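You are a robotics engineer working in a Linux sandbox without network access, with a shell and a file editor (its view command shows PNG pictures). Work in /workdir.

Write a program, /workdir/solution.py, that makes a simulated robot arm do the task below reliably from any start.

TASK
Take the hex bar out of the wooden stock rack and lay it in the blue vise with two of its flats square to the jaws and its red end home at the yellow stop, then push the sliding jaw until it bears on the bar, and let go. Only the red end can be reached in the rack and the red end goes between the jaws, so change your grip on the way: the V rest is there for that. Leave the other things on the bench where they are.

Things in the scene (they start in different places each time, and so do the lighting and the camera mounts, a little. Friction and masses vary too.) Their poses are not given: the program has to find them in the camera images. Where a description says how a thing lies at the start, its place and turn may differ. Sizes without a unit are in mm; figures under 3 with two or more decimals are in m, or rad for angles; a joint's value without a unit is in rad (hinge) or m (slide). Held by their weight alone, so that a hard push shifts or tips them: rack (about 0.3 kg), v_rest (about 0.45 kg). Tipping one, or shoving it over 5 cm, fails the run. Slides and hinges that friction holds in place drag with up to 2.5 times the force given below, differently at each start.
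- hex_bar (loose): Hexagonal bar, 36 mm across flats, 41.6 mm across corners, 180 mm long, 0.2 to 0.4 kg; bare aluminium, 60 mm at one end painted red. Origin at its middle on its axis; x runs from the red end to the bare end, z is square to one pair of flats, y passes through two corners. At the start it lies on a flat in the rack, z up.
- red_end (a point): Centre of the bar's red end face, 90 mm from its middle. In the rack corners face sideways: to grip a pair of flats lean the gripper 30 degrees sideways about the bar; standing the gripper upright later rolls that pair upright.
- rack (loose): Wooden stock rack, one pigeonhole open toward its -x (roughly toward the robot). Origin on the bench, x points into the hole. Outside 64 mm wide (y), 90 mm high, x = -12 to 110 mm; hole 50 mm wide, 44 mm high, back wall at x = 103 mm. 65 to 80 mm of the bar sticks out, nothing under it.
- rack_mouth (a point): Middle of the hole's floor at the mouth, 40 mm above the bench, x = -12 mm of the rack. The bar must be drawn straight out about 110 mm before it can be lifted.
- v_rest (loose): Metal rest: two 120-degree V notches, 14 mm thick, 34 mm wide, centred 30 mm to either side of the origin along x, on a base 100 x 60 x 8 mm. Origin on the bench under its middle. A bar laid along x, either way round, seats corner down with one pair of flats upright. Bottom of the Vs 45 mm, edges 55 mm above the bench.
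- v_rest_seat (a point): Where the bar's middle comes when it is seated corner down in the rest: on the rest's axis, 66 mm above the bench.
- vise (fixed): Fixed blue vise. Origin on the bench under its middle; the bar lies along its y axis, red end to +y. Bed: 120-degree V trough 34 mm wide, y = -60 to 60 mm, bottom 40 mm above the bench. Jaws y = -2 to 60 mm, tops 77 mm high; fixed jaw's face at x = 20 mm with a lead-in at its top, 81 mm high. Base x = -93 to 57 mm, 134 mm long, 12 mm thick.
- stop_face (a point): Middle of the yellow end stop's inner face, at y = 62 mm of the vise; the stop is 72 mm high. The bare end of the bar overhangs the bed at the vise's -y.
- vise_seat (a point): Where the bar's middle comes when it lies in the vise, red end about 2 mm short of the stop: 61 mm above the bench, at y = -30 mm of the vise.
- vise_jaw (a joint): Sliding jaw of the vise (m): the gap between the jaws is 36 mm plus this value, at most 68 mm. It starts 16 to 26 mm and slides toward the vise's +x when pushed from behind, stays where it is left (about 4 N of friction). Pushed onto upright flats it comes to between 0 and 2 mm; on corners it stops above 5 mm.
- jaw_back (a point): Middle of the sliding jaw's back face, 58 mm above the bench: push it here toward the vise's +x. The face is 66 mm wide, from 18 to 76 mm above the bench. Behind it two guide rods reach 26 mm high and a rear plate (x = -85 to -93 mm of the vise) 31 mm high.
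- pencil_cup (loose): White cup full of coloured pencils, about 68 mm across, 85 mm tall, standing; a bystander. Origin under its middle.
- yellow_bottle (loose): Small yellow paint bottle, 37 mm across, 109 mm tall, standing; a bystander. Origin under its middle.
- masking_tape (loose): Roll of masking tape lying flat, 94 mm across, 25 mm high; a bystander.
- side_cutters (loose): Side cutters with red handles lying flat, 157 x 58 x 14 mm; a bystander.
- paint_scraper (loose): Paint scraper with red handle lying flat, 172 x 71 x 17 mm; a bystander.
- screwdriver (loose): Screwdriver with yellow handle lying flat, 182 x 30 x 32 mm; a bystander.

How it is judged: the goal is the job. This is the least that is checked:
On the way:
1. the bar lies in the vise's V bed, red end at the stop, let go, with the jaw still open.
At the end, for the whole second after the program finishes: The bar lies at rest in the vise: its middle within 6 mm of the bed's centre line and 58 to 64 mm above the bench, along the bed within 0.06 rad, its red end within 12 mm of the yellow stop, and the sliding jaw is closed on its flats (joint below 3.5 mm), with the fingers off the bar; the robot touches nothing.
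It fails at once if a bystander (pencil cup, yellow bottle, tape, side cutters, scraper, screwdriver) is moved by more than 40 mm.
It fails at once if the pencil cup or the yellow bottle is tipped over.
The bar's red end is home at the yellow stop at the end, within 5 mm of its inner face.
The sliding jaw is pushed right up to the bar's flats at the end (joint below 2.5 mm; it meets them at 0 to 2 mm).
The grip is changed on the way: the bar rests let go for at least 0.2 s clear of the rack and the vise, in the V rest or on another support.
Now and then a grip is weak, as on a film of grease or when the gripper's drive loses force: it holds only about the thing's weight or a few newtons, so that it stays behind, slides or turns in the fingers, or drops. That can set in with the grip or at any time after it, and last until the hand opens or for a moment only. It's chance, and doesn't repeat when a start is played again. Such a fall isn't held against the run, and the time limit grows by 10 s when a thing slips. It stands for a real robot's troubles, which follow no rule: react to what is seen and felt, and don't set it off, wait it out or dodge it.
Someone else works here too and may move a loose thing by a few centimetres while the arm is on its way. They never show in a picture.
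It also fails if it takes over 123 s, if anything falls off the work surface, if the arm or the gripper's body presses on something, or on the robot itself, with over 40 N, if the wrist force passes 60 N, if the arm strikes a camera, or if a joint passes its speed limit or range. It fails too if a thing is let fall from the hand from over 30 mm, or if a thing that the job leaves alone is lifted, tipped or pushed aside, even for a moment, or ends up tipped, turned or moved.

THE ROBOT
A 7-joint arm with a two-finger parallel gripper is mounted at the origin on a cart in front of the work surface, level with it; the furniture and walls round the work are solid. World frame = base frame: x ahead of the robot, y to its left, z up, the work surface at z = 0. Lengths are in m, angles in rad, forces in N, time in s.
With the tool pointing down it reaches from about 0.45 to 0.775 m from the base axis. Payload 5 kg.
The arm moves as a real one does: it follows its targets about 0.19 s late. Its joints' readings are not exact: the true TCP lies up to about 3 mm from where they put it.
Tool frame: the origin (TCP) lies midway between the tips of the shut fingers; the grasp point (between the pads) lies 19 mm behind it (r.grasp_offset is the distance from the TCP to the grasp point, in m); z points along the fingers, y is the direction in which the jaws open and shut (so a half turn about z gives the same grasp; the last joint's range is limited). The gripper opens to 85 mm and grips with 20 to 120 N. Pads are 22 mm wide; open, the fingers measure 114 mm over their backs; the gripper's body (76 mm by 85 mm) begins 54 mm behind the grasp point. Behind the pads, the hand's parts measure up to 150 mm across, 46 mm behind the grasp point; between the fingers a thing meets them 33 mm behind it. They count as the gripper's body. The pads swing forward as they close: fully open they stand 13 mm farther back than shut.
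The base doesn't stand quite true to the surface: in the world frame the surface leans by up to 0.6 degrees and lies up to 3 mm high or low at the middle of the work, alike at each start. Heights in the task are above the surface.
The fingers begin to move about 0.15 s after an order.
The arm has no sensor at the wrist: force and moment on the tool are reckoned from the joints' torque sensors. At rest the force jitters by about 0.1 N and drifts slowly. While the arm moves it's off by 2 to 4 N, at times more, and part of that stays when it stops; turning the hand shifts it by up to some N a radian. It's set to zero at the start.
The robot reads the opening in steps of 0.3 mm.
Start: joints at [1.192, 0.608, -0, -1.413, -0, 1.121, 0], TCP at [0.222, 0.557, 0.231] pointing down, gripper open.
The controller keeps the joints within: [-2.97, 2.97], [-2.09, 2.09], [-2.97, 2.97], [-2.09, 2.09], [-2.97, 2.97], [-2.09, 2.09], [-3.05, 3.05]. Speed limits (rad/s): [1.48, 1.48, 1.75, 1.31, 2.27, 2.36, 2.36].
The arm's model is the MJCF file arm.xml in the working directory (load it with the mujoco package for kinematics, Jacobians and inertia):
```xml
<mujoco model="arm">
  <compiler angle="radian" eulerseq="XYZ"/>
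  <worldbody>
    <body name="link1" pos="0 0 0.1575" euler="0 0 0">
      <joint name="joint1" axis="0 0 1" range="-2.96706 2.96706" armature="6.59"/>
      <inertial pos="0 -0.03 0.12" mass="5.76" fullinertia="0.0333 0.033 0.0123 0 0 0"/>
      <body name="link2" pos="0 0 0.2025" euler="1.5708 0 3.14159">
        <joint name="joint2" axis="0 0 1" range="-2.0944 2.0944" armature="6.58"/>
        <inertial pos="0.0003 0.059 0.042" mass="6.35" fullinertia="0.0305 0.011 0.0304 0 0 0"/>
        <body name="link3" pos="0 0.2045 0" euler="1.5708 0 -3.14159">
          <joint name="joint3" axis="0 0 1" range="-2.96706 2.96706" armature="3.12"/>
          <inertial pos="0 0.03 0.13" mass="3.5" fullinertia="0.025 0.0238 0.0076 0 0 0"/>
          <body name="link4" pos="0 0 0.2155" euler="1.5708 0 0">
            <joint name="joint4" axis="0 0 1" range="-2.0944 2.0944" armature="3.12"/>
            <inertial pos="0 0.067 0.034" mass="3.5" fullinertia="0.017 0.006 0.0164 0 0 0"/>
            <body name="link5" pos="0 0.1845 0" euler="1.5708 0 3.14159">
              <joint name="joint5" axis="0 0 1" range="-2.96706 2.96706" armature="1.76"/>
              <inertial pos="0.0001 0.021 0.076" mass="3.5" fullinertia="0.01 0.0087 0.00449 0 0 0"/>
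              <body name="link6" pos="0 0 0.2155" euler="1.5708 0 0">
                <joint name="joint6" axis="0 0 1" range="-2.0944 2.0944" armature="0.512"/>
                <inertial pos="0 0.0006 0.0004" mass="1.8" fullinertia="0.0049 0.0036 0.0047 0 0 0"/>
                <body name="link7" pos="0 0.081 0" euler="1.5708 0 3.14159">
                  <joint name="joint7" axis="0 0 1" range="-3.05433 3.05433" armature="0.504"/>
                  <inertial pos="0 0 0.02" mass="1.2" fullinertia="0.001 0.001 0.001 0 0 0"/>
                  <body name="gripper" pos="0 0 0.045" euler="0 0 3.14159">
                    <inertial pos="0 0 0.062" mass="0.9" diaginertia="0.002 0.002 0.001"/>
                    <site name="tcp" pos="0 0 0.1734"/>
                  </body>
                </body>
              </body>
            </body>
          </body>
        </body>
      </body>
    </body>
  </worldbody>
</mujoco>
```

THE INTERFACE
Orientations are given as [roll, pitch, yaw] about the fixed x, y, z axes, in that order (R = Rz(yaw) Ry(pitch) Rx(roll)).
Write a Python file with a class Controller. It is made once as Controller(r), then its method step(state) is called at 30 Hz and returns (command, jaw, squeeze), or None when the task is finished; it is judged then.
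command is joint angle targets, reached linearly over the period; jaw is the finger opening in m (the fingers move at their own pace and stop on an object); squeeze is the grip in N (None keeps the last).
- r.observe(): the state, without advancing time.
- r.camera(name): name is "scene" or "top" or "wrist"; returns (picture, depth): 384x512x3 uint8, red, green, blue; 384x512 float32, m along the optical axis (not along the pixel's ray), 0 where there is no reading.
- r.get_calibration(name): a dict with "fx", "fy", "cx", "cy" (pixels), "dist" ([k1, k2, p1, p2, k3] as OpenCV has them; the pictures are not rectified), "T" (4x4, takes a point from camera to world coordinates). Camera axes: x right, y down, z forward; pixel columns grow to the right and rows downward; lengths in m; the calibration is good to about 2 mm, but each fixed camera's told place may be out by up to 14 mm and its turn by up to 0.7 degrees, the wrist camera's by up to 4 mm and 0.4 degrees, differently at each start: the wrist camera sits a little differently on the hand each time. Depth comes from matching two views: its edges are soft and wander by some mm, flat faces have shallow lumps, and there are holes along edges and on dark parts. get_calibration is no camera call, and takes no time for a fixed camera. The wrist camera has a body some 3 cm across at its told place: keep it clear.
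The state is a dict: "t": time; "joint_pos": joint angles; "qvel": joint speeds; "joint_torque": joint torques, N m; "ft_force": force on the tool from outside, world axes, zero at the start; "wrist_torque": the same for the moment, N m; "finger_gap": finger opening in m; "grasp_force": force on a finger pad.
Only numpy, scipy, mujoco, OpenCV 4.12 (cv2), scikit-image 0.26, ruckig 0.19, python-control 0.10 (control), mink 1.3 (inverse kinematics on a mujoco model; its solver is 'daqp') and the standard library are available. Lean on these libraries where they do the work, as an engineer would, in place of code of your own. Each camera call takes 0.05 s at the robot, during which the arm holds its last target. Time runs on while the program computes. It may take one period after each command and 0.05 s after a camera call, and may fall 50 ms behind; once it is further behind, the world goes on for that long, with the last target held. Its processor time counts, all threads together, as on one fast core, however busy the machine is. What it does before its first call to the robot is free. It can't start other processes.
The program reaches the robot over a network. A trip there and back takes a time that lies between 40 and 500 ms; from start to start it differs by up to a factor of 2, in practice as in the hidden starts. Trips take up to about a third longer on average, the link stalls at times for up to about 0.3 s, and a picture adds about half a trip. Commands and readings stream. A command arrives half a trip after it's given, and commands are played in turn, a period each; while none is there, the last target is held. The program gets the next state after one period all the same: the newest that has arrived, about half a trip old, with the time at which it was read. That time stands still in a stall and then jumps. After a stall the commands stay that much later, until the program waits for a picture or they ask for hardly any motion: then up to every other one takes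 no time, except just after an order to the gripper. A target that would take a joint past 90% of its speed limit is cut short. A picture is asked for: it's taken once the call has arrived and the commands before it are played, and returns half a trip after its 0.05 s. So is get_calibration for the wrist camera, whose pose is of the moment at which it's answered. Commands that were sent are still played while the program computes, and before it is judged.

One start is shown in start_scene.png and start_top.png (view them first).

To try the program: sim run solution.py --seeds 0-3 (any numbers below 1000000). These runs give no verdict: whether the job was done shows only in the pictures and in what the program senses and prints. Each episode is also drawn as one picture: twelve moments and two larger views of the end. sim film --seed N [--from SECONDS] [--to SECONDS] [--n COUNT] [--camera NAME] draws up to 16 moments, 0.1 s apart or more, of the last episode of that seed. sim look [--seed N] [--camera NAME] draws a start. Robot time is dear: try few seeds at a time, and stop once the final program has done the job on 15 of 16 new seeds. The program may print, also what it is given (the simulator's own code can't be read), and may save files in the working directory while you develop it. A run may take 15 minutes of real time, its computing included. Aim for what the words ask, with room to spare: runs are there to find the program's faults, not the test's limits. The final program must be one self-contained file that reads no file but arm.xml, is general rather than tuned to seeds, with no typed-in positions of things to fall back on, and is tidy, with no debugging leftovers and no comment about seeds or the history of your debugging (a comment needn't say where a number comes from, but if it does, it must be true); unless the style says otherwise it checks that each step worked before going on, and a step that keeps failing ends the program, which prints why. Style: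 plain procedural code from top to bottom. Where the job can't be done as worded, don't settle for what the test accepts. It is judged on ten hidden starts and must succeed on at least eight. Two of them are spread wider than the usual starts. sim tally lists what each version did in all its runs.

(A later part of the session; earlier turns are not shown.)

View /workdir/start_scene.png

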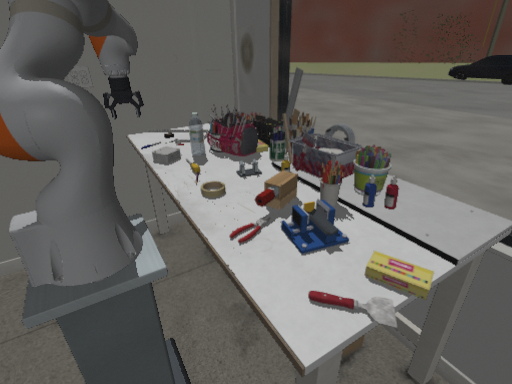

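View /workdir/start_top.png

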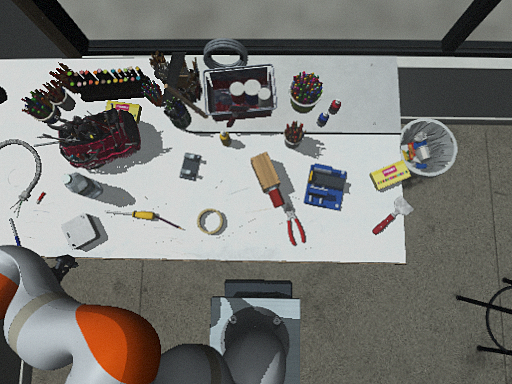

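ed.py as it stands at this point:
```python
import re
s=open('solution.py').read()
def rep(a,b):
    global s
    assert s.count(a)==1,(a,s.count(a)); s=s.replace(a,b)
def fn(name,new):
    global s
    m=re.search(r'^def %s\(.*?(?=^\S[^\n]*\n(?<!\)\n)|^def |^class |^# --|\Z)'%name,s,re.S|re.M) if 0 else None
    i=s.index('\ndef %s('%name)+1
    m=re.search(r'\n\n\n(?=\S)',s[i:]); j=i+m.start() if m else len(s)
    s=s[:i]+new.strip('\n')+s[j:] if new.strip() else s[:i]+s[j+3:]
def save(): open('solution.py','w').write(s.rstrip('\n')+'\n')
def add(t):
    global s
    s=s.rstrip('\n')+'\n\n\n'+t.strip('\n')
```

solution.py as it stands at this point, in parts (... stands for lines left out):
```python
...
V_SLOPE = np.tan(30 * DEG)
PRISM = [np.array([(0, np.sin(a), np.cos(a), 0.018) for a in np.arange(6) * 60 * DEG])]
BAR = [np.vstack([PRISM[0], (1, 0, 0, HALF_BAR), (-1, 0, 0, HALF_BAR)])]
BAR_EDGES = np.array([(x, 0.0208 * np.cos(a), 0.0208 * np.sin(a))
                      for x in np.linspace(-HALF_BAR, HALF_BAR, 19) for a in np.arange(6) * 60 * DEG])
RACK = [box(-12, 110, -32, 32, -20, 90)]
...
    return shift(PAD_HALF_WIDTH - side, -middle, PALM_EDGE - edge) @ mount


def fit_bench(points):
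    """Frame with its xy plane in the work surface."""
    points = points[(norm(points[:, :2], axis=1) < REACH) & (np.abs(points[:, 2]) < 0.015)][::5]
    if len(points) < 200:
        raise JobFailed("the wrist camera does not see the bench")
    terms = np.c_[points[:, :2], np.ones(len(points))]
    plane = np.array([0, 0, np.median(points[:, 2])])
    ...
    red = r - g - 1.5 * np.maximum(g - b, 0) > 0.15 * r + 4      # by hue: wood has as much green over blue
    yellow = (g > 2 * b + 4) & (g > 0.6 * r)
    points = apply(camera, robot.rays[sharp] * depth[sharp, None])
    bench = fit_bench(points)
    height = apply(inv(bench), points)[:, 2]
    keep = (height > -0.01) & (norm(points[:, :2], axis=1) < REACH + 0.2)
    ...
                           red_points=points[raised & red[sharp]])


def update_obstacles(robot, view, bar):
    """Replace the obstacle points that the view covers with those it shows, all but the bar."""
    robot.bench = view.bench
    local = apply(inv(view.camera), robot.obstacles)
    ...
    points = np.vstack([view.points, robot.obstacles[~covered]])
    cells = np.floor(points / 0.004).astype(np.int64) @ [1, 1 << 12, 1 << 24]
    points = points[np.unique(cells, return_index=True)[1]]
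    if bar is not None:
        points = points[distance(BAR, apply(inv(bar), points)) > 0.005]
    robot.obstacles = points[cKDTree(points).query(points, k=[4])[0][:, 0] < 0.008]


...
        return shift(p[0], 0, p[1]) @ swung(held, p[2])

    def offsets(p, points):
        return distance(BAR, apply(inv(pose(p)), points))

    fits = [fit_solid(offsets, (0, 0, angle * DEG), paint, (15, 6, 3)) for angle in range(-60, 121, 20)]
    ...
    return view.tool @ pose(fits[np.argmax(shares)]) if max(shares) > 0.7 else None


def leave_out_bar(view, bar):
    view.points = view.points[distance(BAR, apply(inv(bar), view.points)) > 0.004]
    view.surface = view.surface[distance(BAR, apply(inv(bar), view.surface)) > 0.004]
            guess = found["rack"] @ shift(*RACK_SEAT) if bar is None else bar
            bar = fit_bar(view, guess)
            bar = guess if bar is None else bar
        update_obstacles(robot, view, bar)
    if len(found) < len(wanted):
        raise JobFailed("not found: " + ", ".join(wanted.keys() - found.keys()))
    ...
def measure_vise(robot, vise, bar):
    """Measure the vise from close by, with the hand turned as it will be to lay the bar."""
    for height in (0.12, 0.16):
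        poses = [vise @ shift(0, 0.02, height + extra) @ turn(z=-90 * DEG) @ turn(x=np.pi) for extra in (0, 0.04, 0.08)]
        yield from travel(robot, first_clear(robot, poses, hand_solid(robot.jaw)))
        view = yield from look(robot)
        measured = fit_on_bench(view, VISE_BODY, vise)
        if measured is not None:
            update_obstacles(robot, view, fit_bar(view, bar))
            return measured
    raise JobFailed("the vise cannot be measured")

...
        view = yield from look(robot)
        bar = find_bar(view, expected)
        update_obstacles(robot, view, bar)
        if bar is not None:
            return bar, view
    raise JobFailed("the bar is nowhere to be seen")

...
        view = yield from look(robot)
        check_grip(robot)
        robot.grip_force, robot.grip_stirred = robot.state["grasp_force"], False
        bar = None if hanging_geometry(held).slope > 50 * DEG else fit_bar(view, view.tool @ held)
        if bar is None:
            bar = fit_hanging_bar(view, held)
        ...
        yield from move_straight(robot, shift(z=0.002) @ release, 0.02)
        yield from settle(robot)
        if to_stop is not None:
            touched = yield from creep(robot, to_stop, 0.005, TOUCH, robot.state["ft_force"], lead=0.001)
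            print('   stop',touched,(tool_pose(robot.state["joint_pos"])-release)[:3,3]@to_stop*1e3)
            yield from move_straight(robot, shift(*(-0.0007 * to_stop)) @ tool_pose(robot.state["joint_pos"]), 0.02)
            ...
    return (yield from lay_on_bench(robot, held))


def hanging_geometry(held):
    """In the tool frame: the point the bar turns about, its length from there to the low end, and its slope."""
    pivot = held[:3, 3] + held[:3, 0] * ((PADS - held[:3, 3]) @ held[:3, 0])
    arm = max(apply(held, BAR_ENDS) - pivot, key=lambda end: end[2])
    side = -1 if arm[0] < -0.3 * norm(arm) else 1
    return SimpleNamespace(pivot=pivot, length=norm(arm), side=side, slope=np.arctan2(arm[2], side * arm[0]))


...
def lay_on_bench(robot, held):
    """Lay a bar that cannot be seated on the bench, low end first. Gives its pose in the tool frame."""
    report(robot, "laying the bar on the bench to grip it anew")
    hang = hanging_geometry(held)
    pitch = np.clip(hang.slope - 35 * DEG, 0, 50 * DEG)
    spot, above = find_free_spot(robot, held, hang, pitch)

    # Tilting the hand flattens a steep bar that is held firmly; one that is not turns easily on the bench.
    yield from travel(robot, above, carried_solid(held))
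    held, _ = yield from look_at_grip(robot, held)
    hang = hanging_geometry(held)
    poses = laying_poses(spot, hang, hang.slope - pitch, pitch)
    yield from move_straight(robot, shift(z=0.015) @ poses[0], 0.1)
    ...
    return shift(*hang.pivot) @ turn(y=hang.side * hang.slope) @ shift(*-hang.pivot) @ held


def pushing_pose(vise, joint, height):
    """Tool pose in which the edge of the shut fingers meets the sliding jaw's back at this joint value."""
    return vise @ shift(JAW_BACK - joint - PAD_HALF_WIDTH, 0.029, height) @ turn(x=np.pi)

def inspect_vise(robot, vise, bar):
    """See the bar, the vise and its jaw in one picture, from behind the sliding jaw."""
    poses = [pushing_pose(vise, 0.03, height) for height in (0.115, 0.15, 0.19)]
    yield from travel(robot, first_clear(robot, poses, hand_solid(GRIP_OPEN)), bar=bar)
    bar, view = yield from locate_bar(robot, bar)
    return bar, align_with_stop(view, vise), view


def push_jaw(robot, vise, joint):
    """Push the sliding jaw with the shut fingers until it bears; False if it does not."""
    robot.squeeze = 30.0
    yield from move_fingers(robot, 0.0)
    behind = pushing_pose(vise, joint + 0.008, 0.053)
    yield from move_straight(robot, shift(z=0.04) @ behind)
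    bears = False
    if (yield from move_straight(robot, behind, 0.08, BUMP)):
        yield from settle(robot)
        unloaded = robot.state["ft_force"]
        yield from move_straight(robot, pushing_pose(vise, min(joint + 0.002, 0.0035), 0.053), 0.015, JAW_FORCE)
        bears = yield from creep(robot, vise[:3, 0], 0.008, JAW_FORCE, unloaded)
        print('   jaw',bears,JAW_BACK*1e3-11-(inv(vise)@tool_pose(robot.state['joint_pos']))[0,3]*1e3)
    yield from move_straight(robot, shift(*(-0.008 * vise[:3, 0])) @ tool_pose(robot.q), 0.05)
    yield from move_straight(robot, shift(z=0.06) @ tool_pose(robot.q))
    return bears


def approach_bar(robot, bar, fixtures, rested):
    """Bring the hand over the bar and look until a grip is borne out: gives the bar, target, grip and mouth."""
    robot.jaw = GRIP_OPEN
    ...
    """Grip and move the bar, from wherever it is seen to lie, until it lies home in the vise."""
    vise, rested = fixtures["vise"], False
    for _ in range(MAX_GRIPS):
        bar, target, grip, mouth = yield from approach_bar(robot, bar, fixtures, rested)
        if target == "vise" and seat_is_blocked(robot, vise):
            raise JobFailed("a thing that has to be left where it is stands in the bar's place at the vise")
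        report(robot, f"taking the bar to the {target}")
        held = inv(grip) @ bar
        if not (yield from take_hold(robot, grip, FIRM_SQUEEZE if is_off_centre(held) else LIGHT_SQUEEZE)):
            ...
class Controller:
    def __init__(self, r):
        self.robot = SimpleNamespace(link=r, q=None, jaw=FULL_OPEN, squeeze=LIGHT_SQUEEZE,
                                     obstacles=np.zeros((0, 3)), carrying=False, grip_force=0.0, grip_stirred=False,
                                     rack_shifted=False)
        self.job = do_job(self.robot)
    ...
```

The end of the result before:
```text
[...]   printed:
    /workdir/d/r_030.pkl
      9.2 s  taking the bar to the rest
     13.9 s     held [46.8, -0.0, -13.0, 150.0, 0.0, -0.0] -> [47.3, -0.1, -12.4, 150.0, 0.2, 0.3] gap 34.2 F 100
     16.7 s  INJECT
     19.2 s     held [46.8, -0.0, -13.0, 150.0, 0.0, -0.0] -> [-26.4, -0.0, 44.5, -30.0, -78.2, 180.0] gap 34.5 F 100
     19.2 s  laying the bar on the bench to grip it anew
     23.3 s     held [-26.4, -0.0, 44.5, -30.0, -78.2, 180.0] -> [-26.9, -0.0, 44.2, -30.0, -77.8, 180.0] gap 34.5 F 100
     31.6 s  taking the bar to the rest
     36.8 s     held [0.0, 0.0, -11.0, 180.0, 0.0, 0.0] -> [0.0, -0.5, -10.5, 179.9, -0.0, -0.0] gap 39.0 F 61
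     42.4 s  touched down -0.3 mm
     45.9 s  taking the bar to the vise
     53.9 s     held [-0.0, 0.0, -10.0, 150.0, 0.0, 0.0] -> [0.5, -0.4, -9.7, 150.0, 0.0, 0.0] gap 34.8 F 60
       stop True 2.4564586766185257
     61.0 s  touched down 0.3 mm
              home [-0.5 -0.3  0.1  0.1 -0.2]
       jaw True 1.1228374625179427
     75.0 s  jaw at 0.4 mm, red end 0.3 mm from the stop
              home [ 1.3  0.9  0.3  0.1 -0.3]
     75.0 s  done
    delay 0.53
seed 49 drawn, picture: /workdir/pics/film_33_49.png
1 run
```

```bash
cd /workdir; cat > e13.py <<'E'
from ed import *
import ed,re
rep("return distance(BAR, apply(inv(pose(p)), points))","return distance(PAINTED_PART, apply(inv(pose(p)), points))")
rep("BAR_EDGES =","PAINTED_PART = [np.vstack([BAR[0], (1, 0, 0, RED_LENGTH - HALF_BAR)])]\nBAR_EDGES =")
i=ed.s.index("        bar = None if hanging_geometry");j=ed.s.index("        if bar is not None:\n            update_obstacles(robot, view, bar)\n            leave")
ed.s=ed.s[:i]+"        bar = find_held_bar(view, held)\n"+ed.s[j:]
rep("def leave_out_bar(",'''def find_held_bar(view, held):
    """Pose of the bar in the fingers, which may have slid or swung since it was last seen; or None."""
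    for angle in (0, 10, -10, 20, -20, 30, -30, 40, -40):
        guess = swung(held, angle * DEG)
        bar = fit_bar(view, view.tool @ guess) if abs(guess[2, 0]) < 0.8 else None
        if bar is not None:
            return bar
    return fit_hanging_bar(view, held)


def leave_out_bar(''')
rep("def hanging_geometry(held):","def hanging_geometry(held, side=None):")
rep("    side = -1 if arm[0] < -0.3 * norm(arm) else 1\n","    if side is None:\n        side = -1 if arm[0] < -0.4 * norm(arm) else 1\n")
rep("""    hang = hanging_geometry(held)
    poses""","""    hang = hanging_geometry(held, hang.side if pitch > 0 else None)
    poses""")
rep('"""In the tool frame: the point the bar turns about, its length from there to the low end, and its slope."""','''"""How the bar hangs in the tool frame.

    Gives the point it turns about, its length from there to its low end, and its slope toward that end,
    which is taken on the camera's side (+1) or on the other (-1).
    """''')
rep('''def fit_bench(points):
    """Frame with its xy plane in the work surface."""''','''def fit_bench(points, last):
    """Frame with its xy plane in the work surface; the last one if too little of the surface shows."""''')
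rep('''        raise JobFailed("the wrist camera does not see the bench")''',"        return last")
rep("fit_bench(points)\n","fit_bench(points, robot.bench)\n")
rep("obstacles=np.zeros((0, 3)), ","bench=np.eye(4), obstacles=np.zeros((0, 3)),\n                                     ")
rep("            update_obstacles(robot, view, fit_bar(view, bar))\n","            update_obstacles(robot, view, bar)\n")
rep("shift(0, 0.02, height + extra)","shift(0, 0.012, height + extra)")
rep("""        bar, target, grip, mouth = yield from approach_bar(robot, bar, fixtures, rested)
        if target == "vise" and seat_is_blocked(robot, vise):
            raise JobFailed("a thing that has to be left where it is stands in the bar's place at the vise")
""","""        if rested and seat_is_blocked(robot, vise):
            yield from measure_vise(robot, vise, bar)
            if seat_is_blocked(robot, vise):
                raise JobFailed("a thing that has to be left where it is stands in the bar's place at the vise")
        bar, target, grip, mouth = yield from approach_bar(robot, bar, fixtures, rested)
""")
rep("yield from travel(robot, first_clear(robot, poses, hand_solid(robot.jaw)))","yield from travel(robot, first_clear(robot, poses, hand_solid(robot.jaw)), bar=bar)")
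fn('pushing_pose','''
def pushing_pose(vise, joint, height, tilt):
    """Tool pose in which the edge of the shut fingers meets the sliding jaw's back at this joint value."""
    top_edge = vise @ shift(JAW_BACK - joint, JAW_MIDDLE, JAW_TOP)
    return top_edge @ turn(y=tilt) @ shift(-PAD_HALF_WIDTH, 0, height - JAW_TOP) @ turn(x=np.pi)


def pushing_tilt(vise):
    """How far the hand must lean over the jaw for the arm to reach behind it; mostly not at all."""
    for tilt in np.arange(0, 25, 6) * DEG:
        if can_pass([pushing_pose(vise, 0.04, height, tilt) for height in (0.15, PUSH_HEIGHT)]):
            return tilt
    raise JobFailed("the back of the sliding jaw is out of reach")
''')
rep("poses = [pushing_pose(vise, 0.03, height) for","tilt = pushing_tilt(vise)\n    poses = [pushing_pose(vise, 0.03, height, tilt) for")
fn('push_jaw','''
def push_jaw(robot, vise, joint):
    """Push the sliding jaw with the shut fingers until it bears; False if it does not."""
    robot.squeeze = 30.0
    yield from move_fingers(robot, 0.0)
    tilt = pushing_tilt(vise)
    behind = pushing_pose(vise, joint + 0.008, PUSH_HEIGHT, tilt)
    nearly_shut = pushing_pose(vise, min(joint + 0.002, 0.0035), PUSH_HEIGHT, tilt)
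    yield from move_straight(robot, behind @ shift(z=-0.04))
    bears = False
    if (yield from move_straight(robot, behind, 0.08, BUMP)):
        yield from settle(robot)
        unloaded = robot.state["ft_force"]
        yield from move_straight(robot, nearly_shut, 0.015, JAW_FORCE)
        bears = yield from creep(robot, vise[:3, 0], 0.008, JAW_FORCE, unloaded)
    yield from move_straight(robot, shift(*(-0.008 * vise[:3, 0])) @ tool_pose(robot.q), 0.05)
    yield from move_straight(robot, tool_pose(robot.q) @ shift(z=-0.06))
    return bears
''')
rep("PADS = ","JAW_MIDDLE = 0.029\nJAW_TOP = 0.076\nPUSH_HEIGHT = 0.053        # of the fingertips behind the jaw, well above the guide rods\nPADS = ")
ed.s=re.sub(r" *print\('   stop'.*\n","",ed.s);rep("touched = yield from creep(robot, to_stop","yield from creep(robot, to_stop")
ed.s=re.sub(r' *report\(robot, f"touched down.*\n',"",ed.s)
save()
E
python e13.py; cat solution.py; awk 'length>120' solution.py
```

```text
"""Move the hex bar from the stock rack, by way of the V rest, into the vise and close the jaw.

Everything is measured with the wrist camera, by fitting solid models to its depth pictures.
The job (do_job, at the bottom) is a generator that yields one command per control period.
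Poses are 4x4 matrices in world coordinates, lengths are in m, except in the solids (mm).
"""
from itertools import product
from types import SimpleNamespace

import cv2
import mink
import mujoco
import numpy as np
from numpy.linalg import inv, norm
from ruckig import InputParameter, Ruckig, Trajectory
from scipy.interpolate import CubicSpline
from scipy.optimize import least_squares
from scipy.spatial import cKDTree
from scipy.spatial.transform import Rotation

MM = 0.001
DEG = np.pi / 180
PERIOD = 1 / 30

JOINT_RANGE = np.array([2.95, 2.07, 2.95, 2.08, 2.95, 2.07, 3.0])
JOINT_SPEED = 0.7 * np.array([1.48, 1.48, 1.75, 1.31, 2.27, 2.36, 2.36])
REACH = 0.775
SHOULDER = np.array([0, 0, 0.36])
WRIST = np.array([0, 0, -0.2994])       # in the tool frame
WRIST_SPAN = (0.4155, 0.815)            # from the shoulder, with the elbow folded and nearly straight

FULL_OPEN = 0.085
GRIP_OPEN = 0.062
RELEASE_OPEN = 0.054
FIRM_SQUEEZE = 100.0       # N, on the red end, where the bar's weight tries to turn it
LIGHT_SQUEEZE = 60.0       # N, on the middle; a harder grip would press the bar onto its support

HALF_BAR = 0.090
BAR_ENDS = np.array([(-HALF_BAR, 0, 0), (HALF_BAR, 0, 0)])     # red, bare
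RED_LENGTH = 0.060
FLATS, CORNERS = 30, 0     # degrees of roll about the bar that turn the pads toward them
RACK_SEAT = np.array([0.006, 0.0, 0.058])
RACK_TOP = 0.090
HOLE_PLAY = 0.004
REST_SEAT = 0.0658
VISE_SEAT = np.array([0.0, -0.030, 0.0608])
STOP_FACE = 0.062
STOP_BACK = 0.068
STOP_TOP = 0.072
JAW_BACK = -0.038          # vise x of the sliding jaw's back face when its joint is at 0
JAW_MIDDLE = 0.029
JAW_TOP = 0.076
PUSH_HEIGHT = 0.053        # of the fingertips behind the jaw, well above the guide rods
PADS = np.array([0, 0, -0.012])     # where the bar's axis crosses between the pads, in the tool frame
PAD_HALF_WIDTH = 0.011
PALM_EDGE = -0.0746        # tool z at which the palm's outline crosses the plane of the pads' sides

STAND_OFF = 0.055          # the last look before a grip is from this far back
EASE = 0.004               # the bar is raised this far off the hole's floor for drawing
DRAW_EXTRA = 0.015         # drawn beyond the rack's mouth before lifting
LIFT = 0.05
MAX_LEAN = 42 * DEG
MARGINS = (0.006, 0.0)     # room around the hand: what is wanted, then what will do
BUMP = 15.0                # N of unexpected force that stop a move
TOUCH = 5.0                # N that count as contact
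JAW_FORCE = 20.0           # N, twice the most that the jaw's slide drags with
MAX_GRIPS = 8

# Bearing, radius and height of the tool for a look at the whole reach, at its two sides and at its near part.
OVERVIEWS = [(0, 0.50, 0.40), (30 * DEG, 0.52, 0.35), (-30 * DEG, 0.52, 0.35), (0, 0.47, 0.28)]


class JobFailed(Exception):
    """A step kept failing; the message says which."""


class BarLost(Exception):
    """The fingers have shut on nothing while they should be holding the bar."""


# ---------------------------------------------------------------- poses and solids

def shift(x=0.0, y=0.0, z=0.0):
    pose = np.eye(4)
    pose[:3, 3] = x, y, z
    return pose


def turn(x=0.0, y=0.0, z=0.0):
    """Pose of a rotation vector."""
    pose = np.eye(4)
    pose[:3, :3] = Rotation.from_rotvec([x, y, z]).as_matrix()
    return pose


def apply(pose, points):
    return points @ pose[:3, :3].T + pose[:3, 3]


def rotation_between(a, b):
    return Rotation.from_matrix(a[:3, :3].T @ b[:3, :3]).as_rotvec()


def line(start, end, spacing):
    """Evenly spaced poses from start to end, both included."""
    rotation, offset = rotation_between(start, end), end[:3, 3] - start[:3, 3]
    count = int(max(norm(offset), 0.15 * norm(rotation)) / spacing) + 2
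    return [shift(*(a * offset)) @ start @ turn(*(a * rotation)) for a in np.linspace(0, 1, count)]


def box(x0, x1, y0, y1, z0, z1, *cuts):
    """Convex part given in mm, as rows (normal, offset) of half spaces normal . p <= offset."""
    planes = np.array([(-1, 0, 0, -x0), (1, 0, 0, x1), (0, -1, 0, -y0), (0, 1, 0, y1),
                       (0, 0, -1, -z0), (0, 0, 1, z1), *cuts], float)
    planes[:, 3] *= MM
    return planes / norm(planes[:, :3], axis=1, keepdims=True)


def distance(solid, points):
    """Signed distance (a lower bound near edges) from points to a solid, a list of convex parts."""
    return np.min([(part[:, :3] @ points.T - part[:, 3:]).max(0) for part in solid], axis=0)


def cast_rays(solid, origins, directions):
    """Ray parameter at which each ray enters the solid, inf where it misses."""
    nearest = np.inf
    for part in solid:
        slope = part[:, :3] @ np.atleast_2d(directions).T + 1e-12
        crossing = (part[:, 3:] - part[:, :3] @ np.atleast_2d(origins).T) / slope
        enter = np.where(slope < 0, crossing, 0).max(0)
        leave = np.where(slope > 0, crossing, np.inf).min(0)
        nearest = np.minimum(nearest, np.where(enter < leave, enter, np.inf))
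    return nearest


V_SLOPE = np.tan(30 * DEG)
PRISM = [np.array([(0, np.sin(a), np.cos(a), 0.018) for a in np.arange(6) * 60 * DEG])]
BAR = [np.vstack([PRISM[0], (1, 0, 0, HALF_BAR), (-1, 0, 0, HALF_BAR)])]
PAINTED_PART = [np.vstack([BAR[0], (1, 0, 0, RED_LENGTH - HALF_BAR)])]
BAR_EDGES = np.array([(x, 0.0208 * np.cos(a), 0.0208 * np.sin(a))
                      for x in np.linspace(-HALF_BAR, HALF_BAR, 19) for a in np.arange(6) * 60 * DEG])
RACK = [box(-12, 110, -32, 32, -20, 90)]
REST = [box(-50, 50, -30, 30, -20, 8)] + [
    box(x - 7, x + 7, -17, 17, 0, 55, (0, side * V_SLOPE, 1, 45)) for x in (-30, 30) for side in (-1, 1)]
VISE_BODY = [
    box(-93, 57, -67, 67, -20, 12),                        # base
    box(-17, 17, -60, 60, 0, 50, (V_SLOPE, 0, 1, 40)),     # bed
    box(-17, 17, -60, 60, 0, 50, (-V_SLOPE, 0, 1, 40)),
    box(26, 46, -4, 62, 0, 76),                            # fixed jaw
    box(20, 29, -2, 60, 0, 82, (-2, 0, 1, 32)),            # its face and lead-in
    box(-17, 17, 62, 68, 0, 72),                           # stop
    box(-93, -85, -4, 62, 0, 31)]                          # rear plate
VISE = VISE_BODY + [box(-59, -37, -4, 62, 18, 76)]         # with the sliding jaw open
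JAW_PATH = [box(-80, -16, 2, 56, 75, 76)]                  # where the sliding jaw's top can be


def hand_boxes(gap, margin=0.0):
    """Bounds (mm) of the hand's parts in the tool frame; all but the fingertips grow by the margin."""
    half, back = gap / 2 / MM, 13 * (gap / FULL_OPEN) ** 2.2
    tips = [(-11, 11, half, half + 14, -50 - back, -back), (-11, 11, -half - 14, -half, -50 - back, -back)]
    upper = [(-17, 17, -half - 36, half + 36, -80, -42 - back),    # finger links
             (-23, 23, -half / 3 - 64, half / 3 + 64, -115, -62),  # knuckles
             (-41, 41, -46, 46, -180, -70),                        # body
             (35, 108, -33, 13, -168, -120),                       # camera
             (-75, 75, -75, 75, -380, -175)]                       # wrist
    return np.vstack([tips, upper + margin / MM * np.tile([-1, 1], 3)])


def hand_solid(gap, margin=0.0):
    return [box(*bounds) for bounds in hand_boxes(gap, margin)]


def hand_corners(gap):
    return np.array([corner for bounds in hand_boxes(gap) for corner in product(*bounds.reshape(3, 2))]) * MM


def moved(solid, pose):
    """The solid placed at a pose."""
    parts = []
    for part in solid:
        normals = part[:, :3] @ pose[:3, :3].T
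        parts.append(np.c_[normals, part[:, 3] + normals @ pose[:3, 3]])
    return parts


# ---------------------------------------------------------------- kinematics

MODEL = mujoco.MjModel.from_xml_path("arm.xml")
MODEL.jnt_range[:] = np.c_[-JOINT_RANGE, JOINT_RANGE]
ARM = mink.Configuration(MODEL)
LIMITS = [mink.ConfigurationLimit(MODEL)]
TOOL_TASK = mink.FrameTask("tcp", "site", position_cost=1.0, orientation_cost=0.5, lm_damping=0.1)
POSTURE_TASK = mink.PostureTask(MODEL, cost=[0, 0, 0.004, 0, 0.002, 0, 0])


def tool_pose(q):
    ARM.update(q)
    return ARM.get_transform_frame_to_world("tcp", "site").as_matrix()


def wrist_within_reach(pose):
    return WRIST_SPAN[0] < norm(apply(pose, WRIST) - SHOULDER) < WRIST_SPAN[1]


def solve_joints(pose, seed=None):
    """Joint angles for a tool pose, near the seed or else with the elbow up; None if out of reach."""
    if not wrist_within_reach(pose):
        return None
    if seed is None:
        bearing = np.arctan2(pose[1, 3], pose[0, 3])
        twist = (bearing - np.arctan2(pose[1, 0], pose[0, 0]) + np.pi) % (2 * np.pi) - np.pi
        seed = np.array([bearing, 0.7, 0, -1.5, 0, 0.94, np.clip(twist, -2.9, 2.9)])
    ARM.update(seed)
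    POSTURE_TASK.set_target(seed)
    TOOL_TASK.set_target(mink.SE3.from_matrix(pose))
    for _ in range(25):
        step = mink.solve_ik(ARM, [TOOL_TASK, POSTURE_TASK], 1.0, "daqp", damping=1e-8, limits=LIMITS)
        ARM.integrate_inplace(step, 1.0)
        if np.abs(step).max() < 1e-4:
            break
    return ARM.q if norm(TOOL_TASK.compute_error(ARM)) < 2e-4 else None


def can_pass(poses):
    """Whether the tool can move through the poses in straight lines."""
    q = solve_joints(poses[0])
    for pose in poses[1:]:
        path = None if q is None else solve_line(q, pose)
        q = None if path is None else path[-1]
    return q is not None


def solve_path(q, poses):
    """Joint path from q through closely spaced tool poses, or None."""
    path = [q]
    for pose in poses:
        q = solve_joints(pose, path[-1])
        if q is None or np.abs(q - path[-1]).max() > 0.4:
            return None
        path.append(q)
    return np.array(path)


def solve_line(q, goal):
    return solve_path(q, line(tool_pose(q), goal, 0.015)[1:])


# ---------------------------------------------------------------- pictures

def pixel_rays(calibration):
    """Camera-frame ray (z = 1) of every pixel."""
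    matrix = np.array([[calibration["fx"], 0, calibration["cx"]],
                       [0, calibration["fy"], calibration["cy"]], [0, 0, 1]])
    pixels = np.dstack(np.meshgrid(np.arange(512.0), np.arange(384.0))).reshape(-1, 1, 2)
    flat = cv2.undistortPoints(pixels, matrix, np.asarray(calibration["dist"])).reshape(384, 512, 2)
    return matrix, np.dstack([flat, np.ones((384, 512))])


def correct_mount(mount, rays, depth):
    """Shift the told camera mount until the fully open hand is seen where it is known to be."""
    directions = rays @ mount[:3, :3].T
    x, y, z = np.moveaxis(directions * depth[..., None] + mount[:3, 3], 2, 0)
    pads = (depth > 0) & (z > -0.046) & (z < -0.024)
    inner_faces = [y[pads & (np.abs(x) < 0.006) & (np.abs(y - side * FULL_OPEN / 2) < 0.008)] for side in (-1, 1)]
    if min(map(len, inner_faces)) < 20:
        raise JobFailed("the wrist camera does not see the finger pads")
    middle = np.mean([np.median(face) for face in inner_faces])
    side = np.median(x[pads & (x > 0.003) & (np.abs(np.abs(y - middle) - 0.0465) < 0.002)])
    z_in_plane = mount[2, 3] + directions[..., 2] * (side - mount[0, 3]) / directions[..., 0]
    palm = (depth > 0) & (np.abs(x - side) < 0.0025) & (np.abs(y - middle) < 0.014) & (z < -0.05)
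    edge = np.median(np.where(palm, z_in_plane, -1).max(0)[palm.sum(0) > 5])
    return shift(PAD_HALF_WIDTH - side, -middle, PALM_EDGE - edge) @ mount


def fit_bench(points, last):
    """Frame with its xy plane in the work surface; the last one if too little of the surface shows."""
    points = points[(norm(points[:, :2], axis=1) < REACH) & (np.abs(points[:, 2]) < 0.015)][::5]
    if len(points) < 200:
        return last
    terms = np.c_[points[:, :2], np.ones(len(points))]
    plane = np.array([0, 0, np.median(points[:, 2])])
    for gate in (6, 4, 3, 2, 1.5):
        near = np.abs(terms @ plane - points[:, 2]) < gate * MM
        plane = np.linalg.lstsq(terms[near], points[near, 2], rcond=None)[0]
    return shift(z=plane[2]) @ turn(plane[1], -plane[0], 0)


def make_view(robot, picture, depth, tool, gap):
    """Turn a wrist picture into world points, leaving out the hand and the smear at depth edges."""
    camera = tool @ robot.mount
    kernel = np.ones((3, 3), np.uint8)
    spread = cv2.dilate(depth, kernel) - cv2.erode(np.where(depth > 0, depth, np.float32(9)), kernel)
    neighbours = cv2.filter2D((depth > 0).astype(np.uint8), -1, kernel)
    sharp = (depth > 0) & (spread < 0.03 * depth) & (neighbours >= 7)
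    r, g, b = cv2.split(cv2.GaussianBlur(picture.astype(np.float32), (3, 3), 0))
    red = r - g - 1.5 * np.maximum(g - b, 0) > 0.15 * r + 4      # by hue: wood has as much green over blue
    yellow = (g > 2 * b + 4) & (g > 0.6 * r)
    points = apply(camera, robot.rays[sharp] * depth[sharp, None])
    bench = fit_bench(points, robot.bench)
    height = apply(inv(bench), points)[:, 2]
    keep = (height > -0.01) & (norm(points[:, :2], axis=1) < REACH + 0.2)
    close = keep & (depth[sharp] < 0.18)
    keep[close] = distance(hand_solid(gap), apply(inv(tool), points[close])) > 0.003
    raised = keep & (height > 0.005)
    return SimpleNamespace(camera=camera, tool=tool, rays=robot.rays, depth=depth, red=red, yellow=yellow,
                           bench=bench, surface=points[keep], points=points[raised],
                           red_points=points[raised & red[sharp]])


def update_obstacles(robot, view, bar):
    """Replace the obstacle points that the view covers with those it shows, all but the bar."""
    robot.bench = view.bench
    local = apply(inv(view.camera), robot.obstacles)
    pixel = np.round(local @ robot.matrix.T / np.maximum(local[:, 2:], 1e-3)).astype(int)
    inside = (local[:, 2] > 0.05) & (pixel[:, 0] >= 0) & (pixel[:, 0] < 512) & (pixel[:, 1] >= 0) & (pixel[:, 1] < 384)
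    depth = cv2.medianBlur(view.depth, 5)
    covered = np.zeros(len(local), bool)
    covered[inside] = depth[pixel[inside, 1], pixel[inside, 0]] > local[inside, 2] - 0.008
    points = np.vstack([view.points, robot.obstacles[~covered]])
    cells = np.floor(points / 0.004).astype(np.int64) @ [1, 1 << 12, 1 << 24]
    points = points[np.unique(cells, return_index=True)[1]]
    if bar is not None:
        points = points[distance(BAR, apply(inv(bar), points)) > 0.005]
    robot.obstacles = points[cKDTree(points).query(points, k=[4])[0][:, 0] < 0.008]


# ---------------------------------------------------------------- finding things

def thin_out(points, count):
    return points[::len(points) // count + 1]


def fit_solid(offsets, start, points, gates):
    """Parameters that bring offsets(parameters, points) to zero, on ever closer points; None if too few."""
    parameters = np.array(start, float)
    for gate in gates:
        near = thin_out(points[np.abs(offsets(parameters, points)) < gate * MM], 1500)
        if len(near) < 40:
            return None
< truncated lines 340-1079 >
... seat bears it, feeling for the stop first if a direction to it is given.

    Gives whether the bar is seated (if not, it is raised again) and its pose in the tool frame.
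    """
    seat, down = release @ held, np.array([0, 0, -1.0])
    yield from travel(robot, shift(*sidestep) @ shift(z=0.06) @ release, hand_solid(0.04) + moved(BAR, held))
    clear = yield from move_straight(robot, shift(*sidestep) @ shift(z=0.02) @ release, 0.08, BUMP)
    yield from settle(robot)
    if clear and robot.grip_stirred:
        held, _ = yield from look_at_grip(robot, held)
        clear = norm(rotation_between(release, seat @ inv(held))) < 10 * DEG
        release = seat @ inv(held)
    above_slope = shift(*sidestep) @ shift(z=0.004 + V_SLOPE * norm(sidestep)) @ release
    if clear and (yield from move_straight(robot, above_slope, 0.05, BUMP)):
        yield from move_straight(robot, shift(z=0.002) @ release, 0.02)
        yield from settle(robot)
        if to_stop is not None:
            yield from creep(robot, to_stop, 0.005, TOUCH, robot.state["ft_force"], lead=0.001)
            yield from move_straight(robot, shift(*(-0.0007 * to_stop)) @ tool_pose(robot.state["joint_pos"]), 0.02)
            yield from settle(robot)
        if (yield from creep(robot, down, 0.004, TOUCH, robot.state["ft_force"])):
            robot.q = robot.state["joint_pos"]
            return True, held

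    # A weak grip gives way without any force to speak of: see whether the bar has come to lie on its seat.
    held, view = yield from look_at_grip(robot, held)
    if np.all(np.abs(apply(view.tool @ held, BAR_ENDS) - apply(seat, BAR_ENDS))[:, 2] < 0.0025):
        return True, held
    yield from move_straight(robot, shift(z=LIFT) @ view.tool)
    return False, held


def hangs_down(bar):
    return abs(bar[2, 0]) > np.sin(20 * DEG)


def lay_in_rest(robot, rest, held):
    """Carry the bar to the V rest and seat it. Gives the rest's pose and the bar's in the tool frame."""
    blind = []
    for _ in range(5):
        release = plan_release(robot, "rest", rest, held)
        if release is None:
            break
        poses = (pose for pose in rest_viewpoints(robot, rest, release, held)
                 if all(norm(pose[:3, 3] - place) > 0.06 for place in blind))
        yield from travel(robot, first_clear(robot, poses, carried_solid(held)), carried_solid(held))
        held, view = yield from look_at_grip(robot, held)
        if hangs_down(view.tool @ held):
            break
        seen = refind_on_bench(view, REST, rest)
        if seen is None:
            blind.append(view.tool[:3, 3])
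            if len(blind) == 4:
                raise JobFailed("the V rest cannot be seen")
            continue
        was_moved, rest = norm(seen[:3, 3] - rest[:3, 3]) > 0.012, seen
        if was_moved:
            report(robot, "the V rest has been moved")
            continue
        release = plan_release(robot, "rest", rest, held)
        if release is not None:
            seated, held = yield from lower_onto_seat(robot, release, held)
            if seated:
                return rest, held
    return rest, (yield from lay_on_bench(robot, held))


def lay_in_vise(robot, vise, held):
    """Carry the bar to the vise and seat it. Gives the bar's pose in the tool frame."""
    for _ in range(3):
        release = plan_release(robot, "vise", vise, held)
        if release is None:
            break
        sidestep = plan_sidestep(robot, vise, release, held)
        yield from travel(robot, shift(*sidestep) @ shift(z=0.06) @ release, carried_solid(held))
        held, view = yield from look_at_grip(robot, held)
        if hangs_down(view.tool @ held):
            break
        release = plan_release(robot, "vise", vise, held)
        if release is not None:
            seated, held = yield from lower_onto_seat(robot, release, held, sidestep, vise[:3, 1])
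            if seated:
                return held
    return (yield from lay_on_bench(robot, held))


def hanging_geometry(held, side=None):
    """How the bar hangs in the tool frame.

    Gives the point it turns about, its length from there to its low end, and its slope toward that end,
    which is taken on the camera's side (+1) or on the other (-1).
    """
    pivot = held[:3, 3] + held[:3, 0] * ((PADS - held[:3, 3]) @ held[:3, 0])
    arm = max(apply(held, BAR_ENDS) - pivot, key=lambda end: end[2])
    if side is None:
        side = -1 if arm[0] < -0.4 * norm(arm) else 1
    return SimpleNamespace(pivot=pivot, length=norm(arm), side=side, slope=np.arctan2(arm[2], side * arm[0]))


def laying_poses(spot, hang, slope, pitch):
    """Tool poses that turn the bar from a slope to level about its low corner, while the hand comes upright."""
    radius, poses = 0.0208, []
    for share in np.linspace(1, 0, 12):
        angle = share * slope
        ahead = hang.length * (1 - np.cos(angle)) + radius * np.sin(angle)
        height = hang.length * np.sin(angle) + radius * np.cos(angle) + 0.003 - 0.005 * share
        poses.append(spot @ shift(hang.side * ahead, 0, height) @ turn(y=-hang.side * share * pitch)
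                     @ turn(x=np.pi) @ shift(*-hang.pivot))
    return poses


def find_free_spot(robot, held, hang, pitch):
    """Nearest place on the bench where the bar can be laid and gripped again, and a tool pose above it."""
    here = tool_pose(robot.q)
    spots = [robot.bench @ turn(z=bearing * DEG) @ shift(radius) @ turn(z=swing * DEG)
             for bearing in range(-32, 33, 4) for radius in (0.48, 0.52, 0.56, 0.6, 0.64)
             for swing in range(-90, 91, 45)]
    spots.sort(key=lambda spot: norm(spot[:2, 3] - here[:2, 3]) - 0.1 * spot[:3, 0] @ here[:3, 0])
    ends = sorted(hang.side * np.array([hang.length, hang.length - 2 * HALF_BAR]) / MM)
    for width in (65, 40):
        room = [box(ends[0] - 15, ends[1] + 15, -width, width, -50, 200)]
        for spot in spots:
            if clearance(robot.obstacles, [spot], room) > 0 and apply(spot, BAR_ENDS)[:, 0].min() > 0.36:
                poses = [laying_poses(spot, hang, slope, pitch) for slope in (hang.slope, hang.slope - pitch)]
                above = shift(z=spot[2, 3] + hang.length + 0.05 - poses[1][0][2, 3]) @ poses[1][0]
                if clearance(robot.obstacles, [above], carried_solid(held)) > 0.01 and all(
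                        hand_fits(robot, arc[::-2], RELEASE_OPEN, 0.003) and can_pass([above] + arc) for arc in poses):
                    return spot, above
    raise JobFailed("there is no free place on the bench to lay the bar down")


def lay_on_bench(robot, held):
    """Lay a bar that cannot be seated on the bench, low end first. Gives its pose in the tool frame."""
    report(robot, "laying the bar on the bench to grip it anew")
    hang = hanging_geometry(held)
    pitch = np.clip(hang.slope - 35 * DEG, 0, 50 * DEG)
    spot, above = find_free_spot(robot, held, hang, pitch)

    # Tilting the hand flattens a steep bar that is held firmly; one that is not turns easily on the bench.
    yield from travel(robot, above, carried_solid(held))
    held, _ = yield from look_at_grip(robot, held)
    hang = hanging_geometry(held, hang.side if pitch > 0 else None)
    poses = laying_poses(spot, hang, hang.slope - pitch, pitch)
    yield from move_straight(robot, shift(z=0.015) @ poses[0], 0.1)
    yield from move_straight(robot, poses[0], 0.03)
    path = solve_path(robot.q, poses[1:])
    if path is None or not (yield from follow(robot, path, 0.06, 2 * BUMP)):
        raise JobFailed("the bar does not lie down on the bench")
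    return shift(*hang.pivot) @ turn(y=hang.side * hang.slope) @ shift(*-hang.pivot) @ held


def pushing_pose(vise, joint, height, tilt):
    """Tool pose in which the edge of the shut fingers meets the sliding jaw's back at this joint value."""
    top_edge = vise @ shift(JAW_BACK - joint, JAW_MIDDLE, JAW_TOP)
    return top_edge @ turn(y=tilt) @ shift(-PAD_HALF_WIDTH, 0, height - JAW_TOP) @ turn(x=np.pi)


def pushing_tilt(vise):
    """How far the hand must lean over the jaw for the arm to reach behind it; mostly not at all."""
    for tilt in np.arange(0, 25, 6) * DEG:
        if can_pass([pushing_pose(vise, 0.04, height, tilt) for height in (0.15, PUSH_HEIGHT)]):
            return tilt
    raise JobFailed("the back of the sliding jaw is out of reach")


def inspect_vise(robot, vise, bar):
    """See the bar, the vise and its jaw in one picture, from behind the sliding jaw."""
    tilt = pushing_tilt(vise)
    poses = [pushing_pose(vise, 0.03, height, tilt) for height in (0.115, 0.15, 0.19)]
    yield from travel(robot, first_clear(robot, poses, hand_solid(GRIP_OPEN)), bar=bar)
    bar, view = yield from locate_bar(robot, bar)
    return bar, align_with_stop(view, vise), view


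def push_jaw(robot, vise, joint):
    """Push the sliding jaw with the shut fingers until it bears; False if it does not."""
    robot.squeeze = 30.0
    yield from move_fingers(robot, 0.0)
    tilt = pushing_tilt(vise)
    behind = pushing_pose(vise, joint + 0.008, PUSH_HEIGHT, tilt)
    nearly_shut = pushing_pose(vise, min(joint + 0.002, 0.0035), PUSH_HEIGHT, tilt)
    yield from move_straight(robot, behind @ shift(z=-0.04))
    bears = False
    if (yield from move_straight(robot, behind, 0.08, BUMP)):
        yield from settle(robot)
        unloaded = robot.state["ft_force"]
        yield from move_straight(robot, nearly_shut, 0.015, JAW_FORCE)
        bears = yield from creep(robot, vise[:3, 0], 0.008, JAW_FORCE, unloaded)
    yield from move_straight(robot, shift(*(-0.008 * vise[:3, 0])) @ tool_pose(robot.q), 0.05)
    yield from move_straight(robot, tool_pose(robot.q) @ shift(z=-0.06))
    return bears


def approach_bar(robot, bar, fixtures, rested):
    """Bring the hand over the bar and look until a grip is borne out: gives the bar, target, grip and mouth."""
    robot.jaw = GRIP_OPEN
    for _ in range(5):
        target, grip = plan_next_step(robot, bar, fixtures, rested)
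        if grip is None:
            bar, _ = yield from locate_bar(robot, bar, from_above=True)
            target, grip = plan_next_step(robot, bar, fixtures, rested)
        if grip is None:
            raise JobFailed("there is no room to grip the bar where it lies")
        yield from travel(robot, grip @ shift(z=-STAND_OFF), bar=bar)
        held = inv(grip) @ bar
        bar, _ = yield from locate_bar(robot, bar)
        seen, mouth = bar @ inv(held), rack_mouth(robot, bar)
        offset = norm(seen[:3, 3] - tool_pose(robot.q)[:3, 3] - STAND_OFF * grip[:3, 2])
        if (offset < 0.015 and norm(rotation_between(grip, seen)) < 10 * DEG
                and plan_grip(robot, bar, mouth, target, fixtures[target], [seen], margins=[-0.001]) is not None):
            return bar, target, seen, mouth
        report(robot, "the bar does not lie as expected: planning anew")
    raise JobFailed("no grip on the bar is borne out from close by")


def bring_bar_to_vise(robot, bar, fixtures):
    """Grip and move the bar, from wherever it is seen to lie, until it lies home in the vise."""
    vise, rested = fixtures["vise"], False
    for _ in range(MAX_GRIPS):
        if rested and seat_is_blocked(robot, vise):
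            yield from measure_vise(robot, vise, bar)
            if seat_is_blocked(robot, vise):
                raise JobFailed("a thing that has to be left where it is stands in the bar's place at the vise")
        bar, target, grip, mouth = yield from approach_bar(robot, bar, fixtures, rested)
        report(robot, f"taking the bar to the {target}")
        held = inv(grip) @ bar
        if not (yield from take_hold(robot, grip, FIRM_SQUEEZE if is_off_centre(held) else LIGHT_SQUEEZE)):
            report(robot, "the grip failed")
            continue
        try:
            if mouth is not None and not (yield from draw_from_rack(robot, grip, bar, mouth, vise)):
                report(robot, "the bar is loose in the fingers: gripping it anew")
                yield from let_go(robot)
                continue
            yield from move_straight(robot, shift(z=LIFT) @ tool_pose(robot.q))
            if target == "rest":
                fixtures["rest"], held = yield from lay_in_rest(robot, fixtures["rest"], held)
            else:
                held = yield from lay_in_vise(robot, vise, held)
        except BarLost:
            report(robot, "the bar has slipped out of the fingers")
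            robot.carrying, robot.jaw = False, GRIP_OPEN
            bar, _ = yield from locate_bar(robot, tool_pose(robot.state["joint_pos"]) @ held, from_above=True)
            continue

        bar = tool_pose(robot.q) @ held
        yield from let_go(robot)
        rested = rested or norm(apply(inv(fixtures["rest"]), bar[:3, 3]) - [0, 0, REST_SEAT]) < 0.02
        if bar[2, 3] < 0.045:
            bar, _ = yield from locate_bar(robot, bar)      # on the bench it rolls onto a flat
        elif target == "vise":
            bar, seen, view = yield from inspect_vise(robot, vise, bar)
            if lies_home(bar, seen):
                return bar, measure_jaw(view, seen)
            report(robot, "the bar is not home in the vise")
    raise JobFailed("the bar could not be laid in the vise")


def close_vise(robot, bar, vise, joint):
    for _ in range(3):
        bears = yield from push_jaw(robot, vise, joint)
        bar, vise, view = yield from inspect_vise(robot, vise, bar)
        joint = measure_jaw(view, vise)
        report(robot, f"jaw at {joint / MM:.1f} mm, red end {vise_errors(bar, vise)[2] / MM:.1f} mm from the stop")
        if not lies_home(bar, vise):
            raise JobFailed("the bar has left its seat under the jaw")
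        if bears and joint < 0.0025:
            return
    raise JobFailed("the sliding jaw does not close on the bar")


def do_job(robot):
    try:
        calibrate(robot)
        bar, rest, vise = yield from survey(robot)
        vise = yield from measure_vise(robot, vise, bar)
        bar, joint = yield from bring_bar_to_vise(robot, bar, {"rest": rest, "vise": vise})
        yield from close_vise(robot, bar, vise, joint)
        report(robot, "done")
    except JobFailed as reason:
        report(robot, f"stopped: {reason}")


class Controller:
    def __init__(self, r):
        self.robot = SimpleNamespace(link=r, q=None, jaw=FULL_OPEN, squeeze=LIGHT_SQUEEZE,
                                     bench=np.eye(4), obstacles=np.zeros((0, 3)),
                                     carrying=False, grip_force=0.0, grip_stirred=False,
                                     rack_shifted=False)
        self.job = do_job(self.robot)

    def step(self, state):
        robot = self.robot
        robot.state = state
        if robot.q is None:
            robot.q = np.array(state["joint_pos"])
        for _ in self.job:
            return robot.q, robot.jaw, robot.squeeze
        return None
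        poses = [vise @ shift(0, 0.012, height + extra) @ turn(z=-90 * DEG) @ turn(x=np.pi) for extra in (0, 0.04, 0.08)]
```

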